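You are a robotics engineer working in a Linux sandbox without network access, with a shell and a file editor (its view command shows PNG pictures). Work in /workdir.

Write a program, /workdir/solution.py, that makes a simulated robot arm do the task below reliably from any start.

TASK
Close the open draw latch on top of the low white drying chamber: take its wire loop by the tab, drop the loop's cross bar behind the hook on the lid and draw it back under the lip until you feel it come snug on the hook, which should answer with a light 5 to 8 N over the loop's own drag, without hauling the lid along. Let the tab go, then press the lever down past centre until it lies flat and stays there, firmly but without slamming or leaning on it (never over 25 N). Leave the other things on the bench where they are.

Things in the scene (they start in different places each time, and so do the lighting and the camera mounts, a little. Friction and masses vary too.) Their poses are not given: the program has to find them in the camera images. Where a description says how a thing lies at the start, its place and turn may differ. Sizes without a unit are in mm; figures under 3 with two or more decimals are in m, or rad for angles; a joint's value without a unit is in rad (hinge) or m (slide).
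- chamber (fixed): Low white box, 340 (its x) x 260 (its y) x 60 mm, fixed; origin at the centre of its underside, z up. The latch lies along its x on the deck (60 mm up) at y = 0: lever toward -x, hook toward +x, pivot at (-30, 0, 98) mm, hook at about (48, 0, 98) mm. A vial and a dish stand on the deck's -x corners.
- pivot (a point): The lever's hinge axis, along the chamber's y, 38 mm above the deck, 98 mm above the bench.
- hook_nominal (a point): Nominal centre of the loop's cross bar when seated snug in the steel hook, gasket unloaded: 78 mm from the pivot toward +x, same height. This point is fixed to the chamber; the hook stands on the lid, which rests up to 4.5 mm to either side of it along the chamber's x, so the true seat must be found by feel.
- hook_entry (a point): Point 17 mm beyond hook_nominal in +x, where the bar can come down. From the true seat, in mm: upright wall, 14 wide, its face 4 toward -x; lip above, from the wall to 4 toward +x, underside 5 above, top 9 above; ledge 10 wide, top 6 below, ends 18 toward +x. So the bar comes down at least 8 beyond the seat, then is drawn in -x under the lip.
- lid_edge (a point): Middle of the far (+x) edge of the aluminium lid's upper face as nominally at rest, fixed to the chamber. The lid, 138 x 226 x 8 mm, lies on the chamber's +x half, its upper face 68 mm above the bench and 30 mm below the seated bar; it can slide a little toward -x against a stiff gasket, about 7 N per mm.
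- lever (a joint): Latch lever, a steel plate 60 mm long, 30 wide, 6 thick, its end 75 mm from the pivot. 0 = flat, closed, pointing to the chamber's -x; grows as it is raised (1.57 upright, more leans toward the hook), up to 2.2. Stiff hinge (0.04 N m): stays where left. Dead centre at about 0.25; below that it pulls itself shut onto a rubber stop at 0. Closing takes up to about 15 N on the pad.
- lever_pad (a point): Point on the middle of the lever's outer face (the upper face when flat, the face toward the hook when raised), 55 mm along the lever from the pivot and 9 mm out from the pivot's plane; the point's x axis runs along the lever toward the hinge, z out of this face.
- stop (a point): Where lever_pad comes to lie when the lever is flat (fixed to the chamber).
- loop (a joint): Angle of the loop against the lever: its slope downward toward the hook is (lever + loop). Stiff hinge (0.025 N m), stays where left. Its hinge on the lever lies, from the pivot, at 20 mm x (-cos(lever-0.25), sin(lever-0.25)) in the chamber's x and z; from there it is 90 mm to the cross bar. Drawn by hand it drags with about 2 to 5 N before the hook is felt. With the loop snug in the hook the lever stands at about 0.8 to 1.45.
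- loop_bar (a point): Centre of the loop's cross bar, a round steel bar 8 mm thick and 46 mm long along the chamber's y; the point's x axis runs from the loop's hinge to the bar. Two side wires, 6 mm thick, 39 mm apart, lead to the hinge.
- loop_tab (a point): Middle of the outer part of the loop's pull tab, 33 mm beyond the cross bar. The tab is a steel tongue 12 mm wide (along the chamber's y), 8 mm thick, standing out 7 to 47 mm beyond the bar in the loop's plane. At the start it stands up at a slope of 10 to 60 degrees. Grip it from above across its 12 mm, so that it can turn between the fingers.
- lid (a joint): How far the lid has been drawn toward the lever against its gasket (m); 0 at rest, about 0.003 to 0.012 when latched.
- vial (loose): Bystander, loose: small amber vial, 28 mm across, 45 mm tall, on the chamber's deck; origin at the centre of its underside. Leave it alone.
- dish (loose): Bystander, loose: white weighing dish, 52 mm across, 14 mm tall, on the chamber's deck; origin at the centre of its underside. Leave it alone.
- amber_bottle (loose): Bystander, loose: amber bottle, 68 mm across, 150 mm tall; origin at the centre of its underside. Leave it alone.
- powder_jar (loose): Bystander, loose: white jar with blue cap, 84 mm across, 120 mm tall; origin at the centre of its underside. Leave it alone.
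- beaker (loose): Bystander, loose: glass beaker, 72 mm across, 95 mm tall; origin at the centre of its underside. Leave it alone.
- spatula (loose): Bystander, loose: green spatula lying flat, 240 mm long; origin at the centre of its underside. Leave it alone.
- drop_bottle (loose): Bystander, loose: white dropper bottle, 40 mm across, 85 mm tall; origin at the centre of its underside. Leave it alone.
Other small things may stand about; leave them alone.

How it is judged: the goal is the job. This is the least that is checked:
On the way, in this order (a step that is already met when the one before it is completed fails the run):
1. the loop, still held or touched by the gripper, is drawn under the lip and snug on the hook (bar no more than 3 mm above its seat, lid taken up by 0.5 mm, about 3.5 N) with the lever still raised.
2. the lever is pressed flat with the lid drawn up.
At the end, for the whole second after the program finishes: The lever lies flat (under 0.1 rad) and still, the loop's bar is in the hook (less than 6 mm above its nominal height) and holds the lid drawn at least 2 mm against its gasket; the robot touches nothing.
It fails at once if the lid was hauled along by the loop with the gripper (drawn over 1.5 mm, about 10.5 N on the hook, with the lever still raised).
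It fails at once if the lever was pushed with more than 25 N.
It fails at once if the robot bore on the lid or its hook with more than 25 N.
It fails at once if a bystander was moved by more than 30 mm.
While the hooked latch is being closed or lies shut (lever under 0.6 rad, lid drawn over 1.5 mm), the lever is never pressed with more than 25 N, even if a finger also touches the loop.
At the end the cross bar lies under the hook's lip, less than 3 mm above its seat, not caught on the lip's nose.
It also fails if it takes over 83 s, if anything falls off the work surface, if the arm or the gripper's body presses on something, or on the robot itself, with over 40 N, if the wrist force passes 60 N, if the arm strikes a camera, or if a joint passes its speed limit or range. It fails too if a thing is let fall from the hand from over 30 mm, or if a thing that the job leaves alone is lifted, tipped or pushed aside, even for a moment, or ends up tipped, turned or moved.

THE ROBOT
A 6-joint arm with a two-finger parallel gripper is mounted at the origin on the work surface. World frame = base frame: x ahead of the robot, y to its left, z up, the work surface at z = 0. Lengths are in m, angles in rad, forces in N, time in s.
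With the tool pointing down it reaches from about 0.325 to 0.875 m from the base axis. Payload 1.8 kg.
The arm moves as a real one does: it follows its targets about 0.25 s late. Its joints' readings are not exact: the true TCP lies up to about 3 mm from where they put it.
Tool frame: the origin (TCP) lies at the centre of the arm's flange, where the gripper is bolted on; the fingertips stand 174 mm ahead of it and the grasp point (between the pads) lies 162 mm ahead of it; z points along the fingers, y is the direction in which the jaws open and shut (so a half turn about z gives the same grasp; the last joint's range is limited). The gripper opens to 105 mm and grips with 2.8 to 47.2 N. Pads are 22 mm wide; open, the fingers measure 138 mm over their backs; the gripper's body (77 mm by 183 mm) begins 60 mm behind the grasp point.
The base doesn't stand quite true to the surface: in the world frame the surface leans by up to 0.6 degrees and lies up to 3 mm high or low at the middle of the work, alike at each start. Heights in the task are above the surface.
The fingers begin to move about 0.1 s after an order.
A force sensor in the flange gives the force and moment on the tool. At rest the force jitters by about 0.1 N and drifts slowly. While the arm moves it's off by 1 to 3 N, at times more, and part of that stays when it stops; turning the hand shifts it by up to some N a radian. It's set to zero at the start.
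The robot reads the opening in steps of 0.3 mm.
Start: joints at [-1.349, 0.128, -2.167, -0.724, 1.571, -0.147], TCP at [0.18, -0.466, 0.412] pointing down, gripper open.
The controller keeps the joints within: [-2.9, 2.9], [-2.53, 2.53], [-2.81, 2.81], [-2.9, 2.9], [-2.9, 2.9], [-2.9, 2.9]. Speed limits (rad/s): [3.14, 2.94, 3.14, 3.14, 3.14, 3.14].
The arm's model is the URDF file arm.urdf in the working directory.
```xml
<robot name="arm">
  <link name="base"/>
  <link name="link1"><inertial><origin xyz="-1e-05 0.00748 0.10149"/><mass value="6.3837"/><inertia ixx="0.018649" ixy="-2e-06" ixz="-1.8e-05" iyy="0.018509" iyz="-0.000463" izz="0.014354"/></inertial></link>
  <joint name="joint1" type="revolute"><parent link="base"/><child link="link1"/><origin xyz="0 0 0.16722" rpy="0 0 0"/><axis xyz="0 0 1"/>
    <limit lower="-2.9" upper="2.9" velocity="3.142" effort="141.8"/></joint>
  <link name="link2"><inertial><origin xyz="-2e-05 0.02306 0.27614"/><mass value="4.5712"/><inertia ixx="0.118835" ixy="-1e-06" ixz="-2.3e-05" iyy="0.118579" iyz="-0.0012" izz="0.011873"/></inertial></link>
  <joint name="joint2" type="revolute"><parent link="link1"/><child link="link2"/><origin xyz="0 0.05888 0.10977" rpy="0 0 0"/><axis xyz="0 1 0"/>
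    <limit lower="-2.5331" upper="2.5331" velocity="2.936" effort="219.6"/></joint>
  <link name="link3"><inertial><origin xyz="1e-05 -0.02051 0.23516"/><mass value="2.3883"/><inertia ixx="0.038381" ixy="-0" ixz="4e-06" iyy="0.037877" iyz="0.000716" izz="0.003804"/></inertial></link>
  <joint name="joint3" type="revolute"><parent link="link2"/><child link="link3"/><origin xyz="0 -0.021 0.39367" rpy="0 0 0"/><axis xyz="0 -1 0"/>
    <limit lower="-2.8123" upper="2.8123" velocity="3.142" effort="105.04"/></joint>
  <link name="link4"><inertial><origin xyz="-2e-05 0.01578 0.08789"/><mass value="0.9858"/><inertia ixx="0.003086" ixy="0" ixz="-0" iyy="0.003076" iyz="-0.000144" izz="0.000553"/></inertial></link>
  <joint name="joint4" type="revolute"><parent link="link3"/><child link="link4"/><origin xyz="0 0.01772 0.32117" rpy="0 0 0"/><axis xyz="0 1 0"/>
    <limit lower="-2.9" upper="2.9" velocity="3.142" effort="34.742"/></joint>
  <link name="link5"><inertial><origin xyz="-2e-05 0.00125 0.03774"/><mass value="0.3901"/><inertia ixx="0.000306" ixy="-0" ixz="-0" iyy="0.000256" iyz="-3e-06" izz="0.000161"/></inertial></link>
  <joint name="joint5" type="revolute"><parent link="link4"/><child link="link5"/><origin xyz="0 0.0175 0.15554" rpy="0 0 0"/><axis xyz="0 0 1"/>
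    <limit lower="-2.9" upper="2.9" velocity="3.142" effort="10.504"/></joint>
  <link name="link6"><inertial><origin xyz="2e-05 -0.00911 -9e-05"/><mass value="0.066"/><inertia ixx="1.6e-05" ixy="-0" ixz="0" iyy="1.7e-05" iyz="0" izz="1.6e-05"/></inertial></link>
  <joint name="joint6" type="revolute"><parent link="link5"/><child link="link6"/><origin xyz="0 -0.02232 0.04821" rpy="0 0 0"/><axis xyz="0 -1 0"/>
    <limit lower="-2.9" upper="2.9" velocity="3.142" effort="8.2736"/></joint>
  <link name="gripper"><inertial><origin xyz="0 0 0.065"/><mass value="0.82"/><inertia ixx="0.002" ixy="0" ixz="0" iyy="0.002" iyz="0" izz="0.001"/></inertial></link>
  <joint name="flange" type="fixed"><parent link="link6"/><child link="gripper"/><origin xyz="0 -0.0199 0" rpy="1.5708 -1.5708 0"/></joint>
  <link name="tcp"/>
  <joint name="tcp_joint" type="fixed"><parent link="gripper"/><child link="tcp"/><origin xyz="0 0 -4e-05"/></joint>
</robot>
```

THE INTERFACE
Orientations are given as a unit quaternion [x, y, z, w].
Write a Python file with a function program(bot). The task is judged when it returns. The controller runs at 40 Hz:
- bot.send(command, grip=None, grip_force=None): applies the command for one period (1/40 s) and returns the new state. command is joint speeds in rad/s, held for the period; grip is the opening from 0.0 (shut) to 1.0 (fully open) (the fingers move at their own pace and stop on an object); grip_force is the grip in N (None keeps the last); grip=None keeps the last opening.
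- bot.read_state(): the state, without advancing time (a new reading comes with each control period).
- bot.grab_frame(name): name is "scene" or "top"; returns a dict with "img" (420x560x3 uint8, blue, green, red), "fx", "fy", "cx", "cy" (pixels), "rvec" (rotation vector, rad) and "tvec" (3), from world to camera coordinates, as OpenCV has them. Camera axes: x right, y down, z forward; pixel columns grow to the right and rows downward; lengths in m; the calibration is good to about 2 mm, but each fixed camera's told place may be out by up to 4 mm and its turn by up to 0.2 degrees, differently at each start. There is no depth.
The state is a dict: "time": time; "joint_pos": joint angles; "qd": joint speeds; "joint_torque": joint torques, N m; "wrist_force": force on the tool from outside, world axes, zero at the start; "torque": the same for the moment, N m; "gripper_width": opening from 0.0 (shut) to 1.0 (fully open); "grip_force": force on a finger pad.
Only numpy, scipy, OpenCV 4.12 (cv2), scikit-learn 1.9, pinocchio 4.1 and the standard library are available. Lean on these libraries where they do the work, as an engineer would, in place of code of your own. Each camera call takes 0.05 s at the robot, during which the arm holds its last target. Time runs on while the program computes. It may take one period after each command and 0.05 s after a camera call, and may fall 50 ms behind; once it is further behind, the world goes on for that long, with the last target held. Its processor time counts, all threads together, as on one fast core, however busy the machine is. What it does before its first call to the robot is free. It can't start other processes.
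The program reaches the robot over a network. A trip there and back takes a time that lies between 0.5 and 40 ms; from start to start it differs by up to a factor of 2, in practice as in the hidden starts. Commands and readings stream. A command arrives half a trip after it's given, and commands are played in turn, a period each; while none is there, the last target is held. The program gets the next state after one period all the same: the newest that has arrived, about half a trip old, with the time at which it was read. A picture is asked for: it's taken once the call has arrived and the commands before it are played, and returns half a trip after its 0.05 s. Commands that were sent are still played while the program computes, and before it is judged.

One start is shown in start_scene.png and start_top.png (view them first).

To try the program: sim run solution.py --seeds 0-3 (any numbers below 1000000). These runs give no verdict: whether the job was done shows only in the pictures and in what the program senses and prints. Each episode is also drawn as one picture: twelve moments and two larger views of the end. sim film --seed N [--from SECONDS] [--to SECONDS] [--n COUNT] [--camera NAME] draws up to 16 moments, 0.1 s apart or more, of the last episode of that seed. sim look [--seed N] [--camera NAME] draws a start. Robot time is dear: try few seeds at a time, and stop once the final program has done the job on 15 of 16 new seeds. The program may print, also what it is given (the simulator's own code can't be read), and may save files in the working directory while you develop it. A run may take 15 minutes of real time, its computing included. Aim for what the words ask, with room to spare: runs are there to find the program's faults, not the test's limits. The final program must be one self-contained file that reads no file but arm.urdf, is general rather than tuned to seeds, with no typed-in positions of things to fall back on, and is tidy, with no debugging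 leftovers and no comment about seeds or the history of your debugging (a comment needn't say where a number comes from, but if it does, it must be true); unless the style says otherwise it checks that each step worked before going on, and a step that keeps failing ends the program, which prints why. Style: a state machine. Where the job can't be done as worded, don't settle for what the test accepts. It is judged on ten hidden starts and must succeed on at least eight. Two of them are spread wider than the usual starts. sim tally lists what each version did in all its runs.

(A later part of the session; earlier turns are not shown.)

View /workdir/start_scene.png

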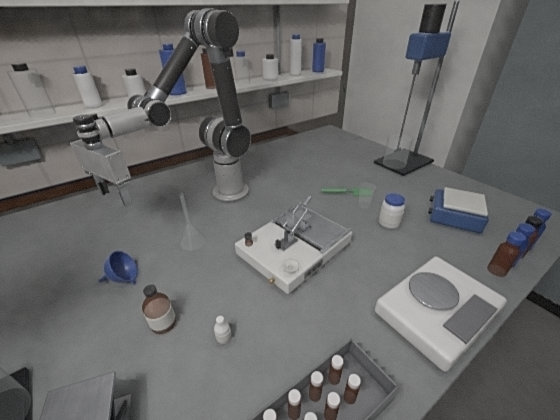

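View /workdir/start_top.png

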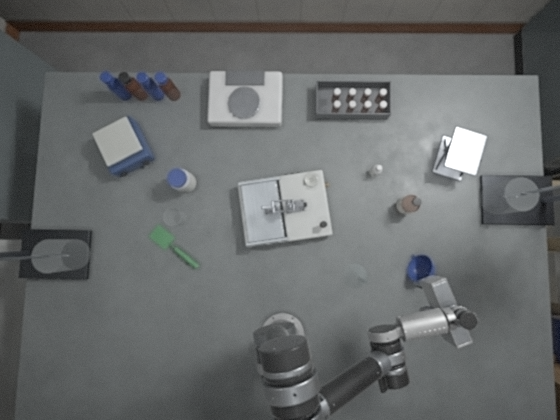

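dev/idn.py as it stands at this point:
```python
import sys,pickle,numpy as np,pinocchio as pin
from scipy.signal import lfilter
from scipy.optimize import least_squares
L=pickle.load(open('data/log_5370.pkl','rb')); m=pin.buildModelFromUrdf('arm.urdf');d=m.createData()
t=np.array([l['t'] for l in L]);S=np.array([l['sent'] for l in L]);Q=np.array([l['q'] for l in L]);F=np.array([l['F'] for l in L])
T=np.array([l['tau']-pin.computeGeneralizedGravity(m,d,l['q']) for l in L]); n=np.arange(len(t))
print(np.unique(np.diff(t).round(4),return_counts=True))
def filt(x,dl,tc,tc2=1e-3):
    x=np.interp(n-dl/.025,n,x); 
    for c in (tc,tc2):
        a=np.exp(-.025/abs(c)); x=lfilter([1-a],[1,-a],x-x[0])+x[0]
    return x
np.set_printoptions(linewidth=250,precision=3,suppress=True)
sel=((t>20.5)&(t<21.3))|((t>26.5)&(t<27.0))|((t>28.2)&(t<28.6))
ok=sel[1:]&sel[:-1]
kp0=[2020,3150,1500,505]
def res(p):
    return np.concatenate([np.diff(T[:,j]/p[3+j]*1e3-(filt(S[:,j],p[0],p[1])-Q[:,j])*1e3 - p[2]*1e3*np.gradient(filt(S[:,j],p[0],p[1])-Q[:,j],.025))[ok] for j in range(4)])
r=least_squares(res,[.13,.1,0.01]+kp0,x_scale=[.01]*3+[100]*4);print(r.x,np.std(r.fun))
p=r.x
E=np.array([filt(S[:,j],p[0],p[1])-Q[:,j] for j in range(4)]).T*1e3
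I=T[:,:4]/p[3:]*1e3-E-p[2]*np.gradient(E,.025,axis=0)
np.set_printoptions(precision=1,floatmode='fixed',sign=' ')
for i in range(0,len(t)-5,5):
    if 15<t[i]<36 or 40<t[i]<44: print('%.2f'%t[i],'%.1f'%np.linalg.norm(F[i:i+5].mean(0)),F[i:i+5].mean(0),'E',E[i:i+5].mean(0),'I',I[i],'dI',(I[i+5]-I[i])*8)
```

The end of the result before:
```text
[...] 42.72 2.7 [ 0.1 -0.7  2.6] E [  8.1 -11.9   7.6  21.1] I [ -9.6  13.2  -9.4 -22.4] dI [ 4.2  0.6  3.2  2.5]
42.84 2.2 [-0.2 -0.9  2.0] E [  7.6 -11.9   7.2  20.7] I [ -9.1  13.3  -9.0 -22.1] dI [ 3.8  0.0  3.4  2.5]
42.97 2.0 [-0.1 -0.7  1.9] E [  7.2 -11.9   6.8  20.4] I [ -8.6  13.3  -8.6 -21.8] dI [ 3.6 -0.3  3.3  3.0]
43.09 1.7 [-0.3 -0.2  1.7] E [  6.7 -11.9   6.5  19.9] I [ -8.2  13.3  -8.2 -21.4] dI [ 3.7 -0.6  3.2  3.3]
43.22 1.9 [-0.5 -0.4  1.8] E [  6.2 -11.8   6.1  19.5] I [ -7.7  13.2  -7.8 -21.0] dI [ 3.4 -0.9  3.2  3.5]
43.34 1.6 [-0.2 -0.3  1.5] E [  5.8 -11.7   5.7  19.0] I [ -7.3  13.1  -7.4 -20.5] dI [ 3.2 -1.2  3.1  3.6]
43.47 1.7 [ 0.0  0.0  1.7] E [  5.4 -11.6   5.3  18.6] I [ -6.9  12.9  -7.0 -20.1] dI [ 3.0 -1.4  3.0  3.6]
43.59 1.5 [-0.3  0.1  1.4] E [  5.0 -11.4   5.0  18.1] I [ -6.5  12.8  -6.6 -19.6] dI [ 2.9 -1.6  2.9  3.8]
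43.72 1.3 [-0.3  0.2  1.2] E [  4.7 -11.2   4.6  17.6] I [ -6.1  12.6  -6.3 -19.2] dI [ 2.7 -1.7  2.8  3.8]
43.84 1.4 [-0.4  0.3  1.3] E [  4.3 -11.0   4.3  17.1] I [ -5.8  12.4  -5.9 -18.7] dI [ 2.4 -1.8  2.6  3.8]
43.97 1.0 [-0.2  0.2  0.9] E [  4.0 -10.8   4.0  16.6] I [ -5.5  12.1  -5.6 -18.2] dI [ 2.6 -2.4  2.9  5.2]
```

```bash
cd /workdir; python3 - <<'E'
s=open('dev/idn.py').read()
s=s[:s.index('def res')]+'''
kp=np.array(kp0)
def EI(p):
    E=np.array([filt(S[:,j],p[0],p[1],p[3])-Q[:,j] for j in range(4)]).T*1e3
    return E,T[:,:4]/kp*1e3-E-p[2]*np.gradient(E,.025,axis=0)
sel=((t>20.5)&(t<21.3))|((t>26.5)&(t<27.0))|((t>28.2)&(t<28.6))|((t>15.9)&(t<17.7))|((t>29)&(t<34.9))
ok=sel[1:]&sel[:-1]
r=least_squares(lambda p:np.diff(EI(p)[1],axis=0)[ok].ravel(),[.13,.1,0.01,.03],x_scale=.01);print(r.x,np.std(r.fun))
E,I=EI(r.x)
np.set_printoptions(precision=1,floatmode='fixed',sign=' ')
for i in range(0,len(t)-5,5):
    if 14<t[i]<16 or 18<t[i]<20.5 or 22.8<t[i]<29.2: print('%.2f'%t[i],'%.1f'%np.linalg.norm(F[i:i+5].mean(0)),F[i:i+5].mean(0),'E',E[i:i+5].mean(0),'I',I[i],'dI',(I[i+5]-I[i])*8)
'''
open('dev/idn.py','w').write(s)
E
python3 dev/idn.py
```

```text
(array([0.025]), array([1967]))
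[0.082 0.132 0.048 0.073] 0.05033467813129368
14.09 0.4 [-0.3  0.1  0.3] E [-0.0  0.7 -1.1  0.4] I [ 5.6  4.4 -4.6 -5.8] dI [-0.2  0.0  0.0  0.1]
14.22 0.5 [-0.3  0.2  0.3] E [-0.0  0.7 -1.1  0.4] I [ 5.6  4.4 -4.6 -5.7] dI [ 0.3 -0.0 -0.6  0.4]
14.34 3.2 [ 0.2  3.1  0.8] E [-0.1  0.7 -1.0  0.3] I [ 5.6  4.4 -4.7 -5.7] dI [ 0.5 -0.1 -0.9  1.0]
14.47 6.3 [ 0.8  6.1  1.5] E [-0.1  0.7 -0.9  0.2] I [ 5.7  4.4 -4.8 -5.6] dI [-0.1  0.1 -0.2 -0.1]
14.59 7.1 [ 1.1  6.8  1.6] E [-0.1  0.7 -0.9  0.2] I [ 5.7  4.4 -4.8 -5.6] dI [ 0.1 -0.0  0.3 -0.1]
14.72 7.3 [ 1.0  7.0  1.6] E [-0.1  0.7 -0.9  0.2] I [ 5.7  4.4 -4.8 -5.6] dI [-0.1  0.0  0.0 -0.0]
14.84 7.3 [ 1.1  7.0  1.7] E [-0.1  0.7 -0.9  0.2] I [ 5.7  4.4 -4.7 -5.6] dI [ 0.0 -0.1 -0.1  0.2]
14.97 7.3 [ 1.1  7.0  1.7] E [-0.1  0.7 -0.9  0.2] I [ 5.7  4.4 -4.8 -5.6] dI [-0.0 -0.6  0.1 -0.1]
15.09 7.3 [ 1.1  7.1  1.6] E [-0.1  0.3 -1.0  0.1] I [ 5.7  4.3 -4.7 -5.6] dI [ 0.2  0.9 -0.1  0.9]
15.22 7.0 [ 1.6  6.4  2.3] E [ 0.0  0.4 -0.9 -0.1] I [ 5.7  4.4 -4.8 -5.5] dI [-3.2  1.0  0.2  0.0]
15.34 3.5 [ 0.2  3.4  0.6] E [-0.4  1.2 -0.3 -0.7] I [ 5.3  4.5 -4.7 -5.5] dI [ 1.3 -0.2  2.8 -5.3]
15.47 4.5 [ 0.4  3.9  2.2] E [-0.2  1.3  2.0 -0.3] I [ 5.5  4.5 -4.4 -6.1] dI [-1.2  2.1 14.7 -3.2]
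15.59 4.8 [ 0.7  3.7  3.0] E [-0.2  1.1  5.9  0.5] I [ 5.3  4.8 -2.5 -6.5] dI [  0.1   2.1  27.4   8.7]
15.72 6.0 [-1.7  5.7  0.5] E [ 0.1  0.8  6.2 -1.8] I [ 5.3  5.0  0.9 -5.4] dI [-1.0 -0.1 10.3 -6.9]
15.84 8.0 [-1.5  7.7  1.1] E [ 0.2  0.5  5.8 -2.6] I [ 5.2  5.0  2.2 -6.3] dI [-0.3  0.6  0.1  0.1]
15.97 8.1 [-1.4  7.8  1.4] E [ 0.0  0.7  5.8 -2.6] I [ 5.2  5.1  2.2 -6.3] dI [ 0.2 -0.1  0.0 -0.0]
18.09 5.7 [-0.1  5.4  1.7] E [-0.9 -0.5 -6.8 -0.7] I [ 5.2  5.4  2.5 -6.6] dI [-0.6 -0.1 -0.3  0.1]
18.22 6.3 [ 0.3  6.0  1.8] E [-1.6 -1.3 -6.7 -0.7] I [ 5.1  5.4  2.4 -6.6] dI [-0.1 -3.9  0.3 -0.0]
18.34 6.2 [ 0.7  5.8  1.9] E [-2.4 -4.1 -6.8 -0.6] I [ 5.1  4.9  2.5 -6.6] dI [ 0.3 -0.4  0.1  0.0]
18.47 6.0 [ 1.1  5.6  1.8] E [-2.8 -7.0 -6.7 -0.4] I [ 5.1  4.8  2.5 -6.6] dI [ 3.9  3.1 -1.3 -4.6]
18.59 6.0 [ 1.1  5.6  1.8] E [-1.8 -7.6 -3.9  1.9] I [ 5.6  5.2  2.3 -7.1] dI [ 0.4  3.1  0.6 -2.1]
18.72 6.0 [ 1.0  5.6  1.9] E [-0.4 -5.8 -0.0  5.8] I [ 5.7  5.6  2.4 -7.4] dI [-0.4  1.7  0.5  2.5]
18.84 5.3 [-1.8  4.6  2.0] E [ 0.3 -3.1  2.5  8.4] I [ 5.6  5.8  2.4 -7.1] dI [-2.9 -0.9 -0.0  1.4]
18.97 5.0 [-3.1  3.5  1.9] E [ 0.6 -0.9  3.8  9.5] I [ 5.2  5.7  2.4 -6.9] dI [ 2.1 -6.8 18.6 42.3]
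19.09 5.3 [-3.4  3.8  1.3] E [ 0.6  0.2  2.3  5.9] I [ 5.5  4.9  4.8 -1.6] dI [ 1.5 -2.3 12.6 17.6]
19.22 5.1 [-3.1  3.9  0.9] E [ 0.3  0.8  0.8  3.3] I [ 5.7  4.6  6.3  0.6] dI [ 1.4  0.3  7.2  9.3]
19.34 4.7 [-3.2  3.5  0.4] E [ 0.1  1.2 -0.0  1.9] I [ 5.9  4.6  7.3  1.7] dI [ 0.8  0.5  3.9  5.4]
19.47 4.4 [-3.2  3.0  0.5] E [-0.0  0.8 -0.6  1.3] I [ 6.0  4.7  7.7  2.4] dI [ 0.2  0.4  2.3  3.5]
19.59 4.1 [-3.0  2.6  0.8] E [-0.0  0.2 -0.9  1.0] I [ 6.0  4.7  8.0  2.8] dI [-0.0 -0.7  0.5  2.0]
19.72 3.9 [-3.0  2.3  0.8] E [ 0.0  0.4 -1.1  0.7] I [ 6.0  4.6  8.1  3.1] dI [ 0.0 -1.3 -0.1  1.5]
19.84 4.3 [-3.4  2.5  0.3] E [ 0.0  0.6 -1.1  0.6] I [ 6.0  4.5  8.1  3.3] dI [ 0.3 -0.7  0.2  0.6]
19.97 4.3 [-3.6  2.4 -0.1] E [ 0.1  0.6 -1.1  0.5] I [ 6.0  4.4  8.1  3.4] dI [ 0.3 -0.3 -0.1  0.6]
20.09 4.2 [-3.4  2.5 -0.3] E [ 0.1  0.7 -1.1  0.4] I [ 6.1  4.3  8.1  3.4] dI [ 0.3 -0.2  0.1  0.3]
20.22 4.3 [-3.5  2.4 -0.6] E [ 0.1  0.7 -1.1  0.4] I [ 6.1  4.3  8.1  3.5] dI [ 0.3 -0.1 -0.0  0.3]
20.34 5.2 [-4.6  2.3 -0.6] E [ 0.1  0.7 -1.1  0.4] I [ 6.1  4.3  8.1  3.5] dI [ 1.4 -0.2 -0.5  0.6]
20.47 7.3 [-7.0  1.8 -0.2] E [ 0.6  0.7 -0.8  0.0] I [ 6.3  4.3  8.0  3.6] dI [-0.6 -0.0 -0.4  0.3]
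22.84 6.2 [ 4.4  3.7  2.2] E [-10.0   1.3 -10.4  -6.1] I [ 2.8  4.2  5.0  0.5] dI [-0.1 -0.0  0.0  0.0]
22.97 5.9 [ 4.2  3.5  2.2] E [-10.0   1.3 -10.4  -6.1] I [ 2.8  4.2  5.0  0.5] dI [ 0.1  0.1  0.0  0.0]
23.09 5.5 [ 3.7  3.5  2.1] E [ -9.9   1.3 -10.4  -6.1] I [ 2.8  4.2  5.0  0.5] dI [-0.1 -0.1  0.1  0.2]
23.22 6.2 [ 4.3  3.6  2.5] E [ -9.7   1.3 -10.3  -5.8] I [ 2.8  4.2  5.0  0.5] dI [-6.5  0.6 -7.4 -6.2]
23.34 6.2 [ 4.5  3.3  2.6] E [-9.2  1.3 -9.7 -5.2] I [ 2.0  4.3  4.1 -0.3] dI [-0.9  0.1  0.2  0.6]
23.47 5.9 [ 4.3  3.3  2.2] E [-9.0  1.2 -9.6 -5.2] I [ 1.9  4.3  4.1 -0.2] dI [-0.3 -0.1 -0.3  0.1]
23.59 5.5 [ 4.1  3.2  1.8] E [-8.6  1.2 -9.2 -4.8] I [ 1.8  4.3  4.0 -0.2] dI [ -9.7   0.7 -10.7  -8.1]
23.72 5.0 [ 4.0  2.6  1.6] E [-7.6  1.2 -8.3 -4.0] I [ 0.6  4.4  2.7 -1.2] dI [-8.1  0.6 -7.9 -5.8]
23.84 4.7 [ 4.1  1.8  1.5] E [-6.5  1.1 -7.4 -3.1] I [-0.4  4.4  1.7 -1.9] dI [-17.4   1.0 -19.0 -12.2]
23.97 4.6 [ 4.4  0.5  1.4] E [-4.3  1.0 -5.5 -1.2] I [-2.6  4.6 -0.6 -3.5] dI [-16.5   1.2 -16.8  -4.8]
24.09 4.1 [ 3.6 -0.7  1.8] E [-1.6  0.9 -3.7 -0.0] I [-4.7  4.7 -2.7 -4.0] dI [ -3.8   0.9 -10.6   0.3]
24.22 3.3 [ 2.5 -0.7  2.0] E [ 1.4  0.9 -2.0  0.1] I [-5.1  4.8 -4.1 -4.0] dI [ 4.0  0.7 -3.3 -0.8]
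24.34 2.2 [ 0.9 -0.3  2.0] E [ 3.4  0.7  1.3 -0.1] I [-4.6  4.9 -4.5 -4.1] dI [12.6  0.1 11.4 -2.3]
24.47 2.2 [-0.4 -0.4  2.1] E [ 4.7  0.6  4.5 -0.0] I [-3.1  4.9 -3.1 -4.4] dI [18.0  0.3 24.6 -0.0]
24.59 3.6 [-2.5  1.5  2.1] E [ 5.5  0.6  5.5 -0.4] I [-0.8  5.0  0.0 -4.4] dI [18.6 -0.5 22.3 -1.2]
24.72 5.8 [-3.5  4.1  2.1] E [ 5.1  0.4  4.2 -1.8] I [ 1.5  4.9  2.8 -4.6] dI [ 2.9 -0.1  4.1 -2.1]
24.84 5.1 [-2.9  3.7  1.9] E [ 3.8  0.4  3.3 -2.2] I [ 1.9  4.9  3.3 -4.8] dI [ 4.8 -0.1  5.2 -4.9]
24.97 5.1 [-2.4  3.9  2.3] E [ 3.0  0.4  1.9 -1.3] I [ 2.5  4.9  4.0 -5.4] dI [ 9.5 -0.7  9.3 -5.5]
25.09 5.2 [-2.2  4.1  2.4] E [ 1.4  0.5 -1.8 -0.8] I [ 3.7  4.8  5.1 -6.1] dI [-1.5 -0.4 -0.8 -0.8]
25.22 5.9 [-2.2  4.9  2.4] E [-1.9  0.6 -4.9 -0.8] I [ 3.5  4.7  5.0 -6.2] dI [ 0.7 -0.1 -0.5  0.2]
25.34 6.5 [-2.0  5.6  2.5] E [-4.9  0.6 -6.9 -1.0] I [ 3.6  4.7  5.0 -6.2] dI [ 2.9 -0.0 -0.3  0.1]
25.47 7.1 [-1.9  6.3  2.7] E [-6.7  0.6 -8.2 -1.3] I [ 3.9  4.7  4.9 -6.2] dI [ 1.5  0.1 -0.2  0.2]
25.59 7.8 [-1.9  7.0  2.9] E [-7.8  0.5 -9.3 -1.5] I [ 4.1  4.7  4.9 -6.1] dI [ 1.0 -0.2  1.4 -1.8]
25.72 6.7 [-0.1  6.1  2.8] E [-8.5  0.5 -9.4 -1.1] I [ 4.2  4.7  5.1 -6.4] dI [ 0.2  0.1 -0.5  0.3]
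25.84 6.2 [ 0.6  5.5  2.8] E [-9.0  0.6 -9.6 -0.5] I [ 4.3  4.7  5.0 -6.3] dI [ 0.0 -0.1  0.4 -0.1]
25.97 5.4 [ 1.0  4.6  2.7] E [-9.6  0.7 -9.7 -0.2] I [ 4.3  4.7  5.1 -6.3] dI [-21.0  -0.0 -17.0  -4.5]
26.09 5.5 [ 5.0  1.9  1.5] E [-9.3  0.7 -8.5  1.2] I [ 1.7  4.7  3.0 -6.9] dI [ -9.6  -0.2 -12.7   4.2]
26.22 5.5 [ 5.2  1.5  0.5] E [-7.5  0.7 -7.3  1.6] I [ 0.5  4.7  1.4 -6.4] dI [-6.8 -0.5 -2.7 -1.5]
26.34 6.6 [ 5.4  2.2  3.0] E [-6.8  0.8 -7.0  1.9] I [-0.4  4.6  1.0 -6.6] dI [-2.8  0.3 -1.8  0.3]
26.47 9.7 [ 5.3  4.3  6.9] E [-6.6  1.4 -6.2  2.9] I [-0.7  4.7  0.8 -6.5] dI [-0.7 -0.5 -0.3 -6.9]
26.59 12.6 [  5.0   5.5  10.1] E [-6.6  1.3 -2.2  6.4] I [-0.8  4.6  0.8 -7.4] dI [ 2.3 -5.8  0.9  1.1]
26.72 12.7 [  5.0   5.6  10.3] E [-5.8 -2.1  0.7  9.6] I [-0.5  3.9  0.9 -7.3] dI [ 2.3  0.3  0.4  1.7]
26.84 12.6 [  5.0   5.6  10.2] E [-3.9 -5.7  1.7 11.8] I [-0.3  3.9  0.9 -7.1] dI [ 1.4  1.2  0.1 -0.2]
26.97 10.3 [ 5.3  4.6  7.6] E [-1.4 -8.2  1.9 13.5] I [-0.1  4.1  0.9 -7.1] dI [-0.4  3.9 -0.7  6.0]
27.09 5.8 [ 5.1  1.6  2.2] E [ 1.0 -9.2  1.8 12.8] I [-0.1  4.6  0.8 -6.3] dI [  0.1 -11.7   3.6  18.5]
27.22 4.8 [ 4.8 -0.7  0.2] E [ 2.3 -8.6  1.3 10.0] I [-0.1  3.1  1.3 -4.0] dI [  3.3 -29.9   9.9  38.9]
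27.34 5.5 [ 4.0 -2.1 -3.1] E [ 0.9 -5.0 -0.7  5.6] I [ 0.3 -0.6  2.5  0.8] dI [ -2.7 -23.6  -0.2  17.4]
27.47 4.8 [ 3.4 -1.4 -3.2] E [-2.6 -1.8 -3.6  2.6] I [-0.0 -3.6  2.5  3.0] dI [ -9.3 -11.4 -11.7  12.0]
27.59 4.6 [ 3.4  0.3 -3.1] E [-5.0  0.8 -5.4 -1.0] I [-1.2 -5.0  1.1  4.5] dI [-12.1   4.8 -16.9  -7.4]
27.72 5.8 [ 5.3 -0.0 -2.3] E [-4.4  4.9 -4.9 -5.0] I [-2.7 -4.4 -1.1  3.6] dI [-11.1  12.4 -11.4 -22.6]
27.84 5.0 [ 4.7  1.3 -1.1] E [-2.8  7.7 -3.4 -5.4] I [-4.1 -2.9 -2.5  0.8] dI [-11.5  19.9  -8.2 -26.4]
27.97 5.0 [ 4.3  1.9  1.7] E [-1.5  6.2 -2.2 -2.7] I [-5.5 -0.4 -3.5 -2.5] dI [ -6.0  20.0  -4.0 -10.0]
28.09 7.1 [ 4.0  3.6  4.6] E [-0.6  3.1 -2.0 -0.6] I [-6.3  2.1 -4.0 -3.8] dI [-4.0  5.5 -1.8 -2.8]
28.22 9.6 [ 4.3  5.7  6.3] E [-0.6 -0.3 -2.4  1.5] I [-6.8  2.8 -4.2 -4.1] dI [ 0.4 -1.2 -0.0 -5.5]
28.34 10.4 [ 5.3  4.5  7.7] E [-0.8 -4.2 -2.9  5.3] I [-6.8  2.7 -4.2 -4.8] dI [ 0.3  0.8  1.7  0.6]
28.47 11.2 [ 6.1  4.0  8.5] E [-0.9 -6.7 -3.1  8.2] I [-6.7  2.8 -4.0 -4.7] dI [ 0.5  4.5 -1.2  2.7]
28.59 6.8 [ 5.3  2.6  3.5] E [-0.7 -7.6 -2.3  9.8] I [-6.6  3.3 -4.2 -4.4] dI [-0.2 -6.7 -0.4 13.7]
28.72 4.9 [ 4.8 -0.1  0.6] E [-0.2 -7.6 -1.9  8.9] I [-6.7  2.5 -4.2 -2.7] dI [ -0.6 -26.4  -3.7  34.4]
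28.84 6.2 [ 4.8 -2.4 -3.1] E [ 0.3 -5.0 -1.7  5.2] I [-6.7 -0.8 -4.7  1.6] dI [-1.2 -8.1 -1.0 -0.0]
28.97 6.8 [ 4.9 -2.2 -4.1] E [ 0.4 -3.4 -1.4  4.4] I [-6.9 -1.8 -4.8  1.6] dI [ 0.0 -2.3  0.2  1.6]
29.09 6.7 [ 4.9 -2.1 -4.1] E [ 0.4 -3.4 -1.3  3.4] I [-6.9 -2.1 -4.8  1.8] dI [-0.1  0.2 -0.0  5.2]
```

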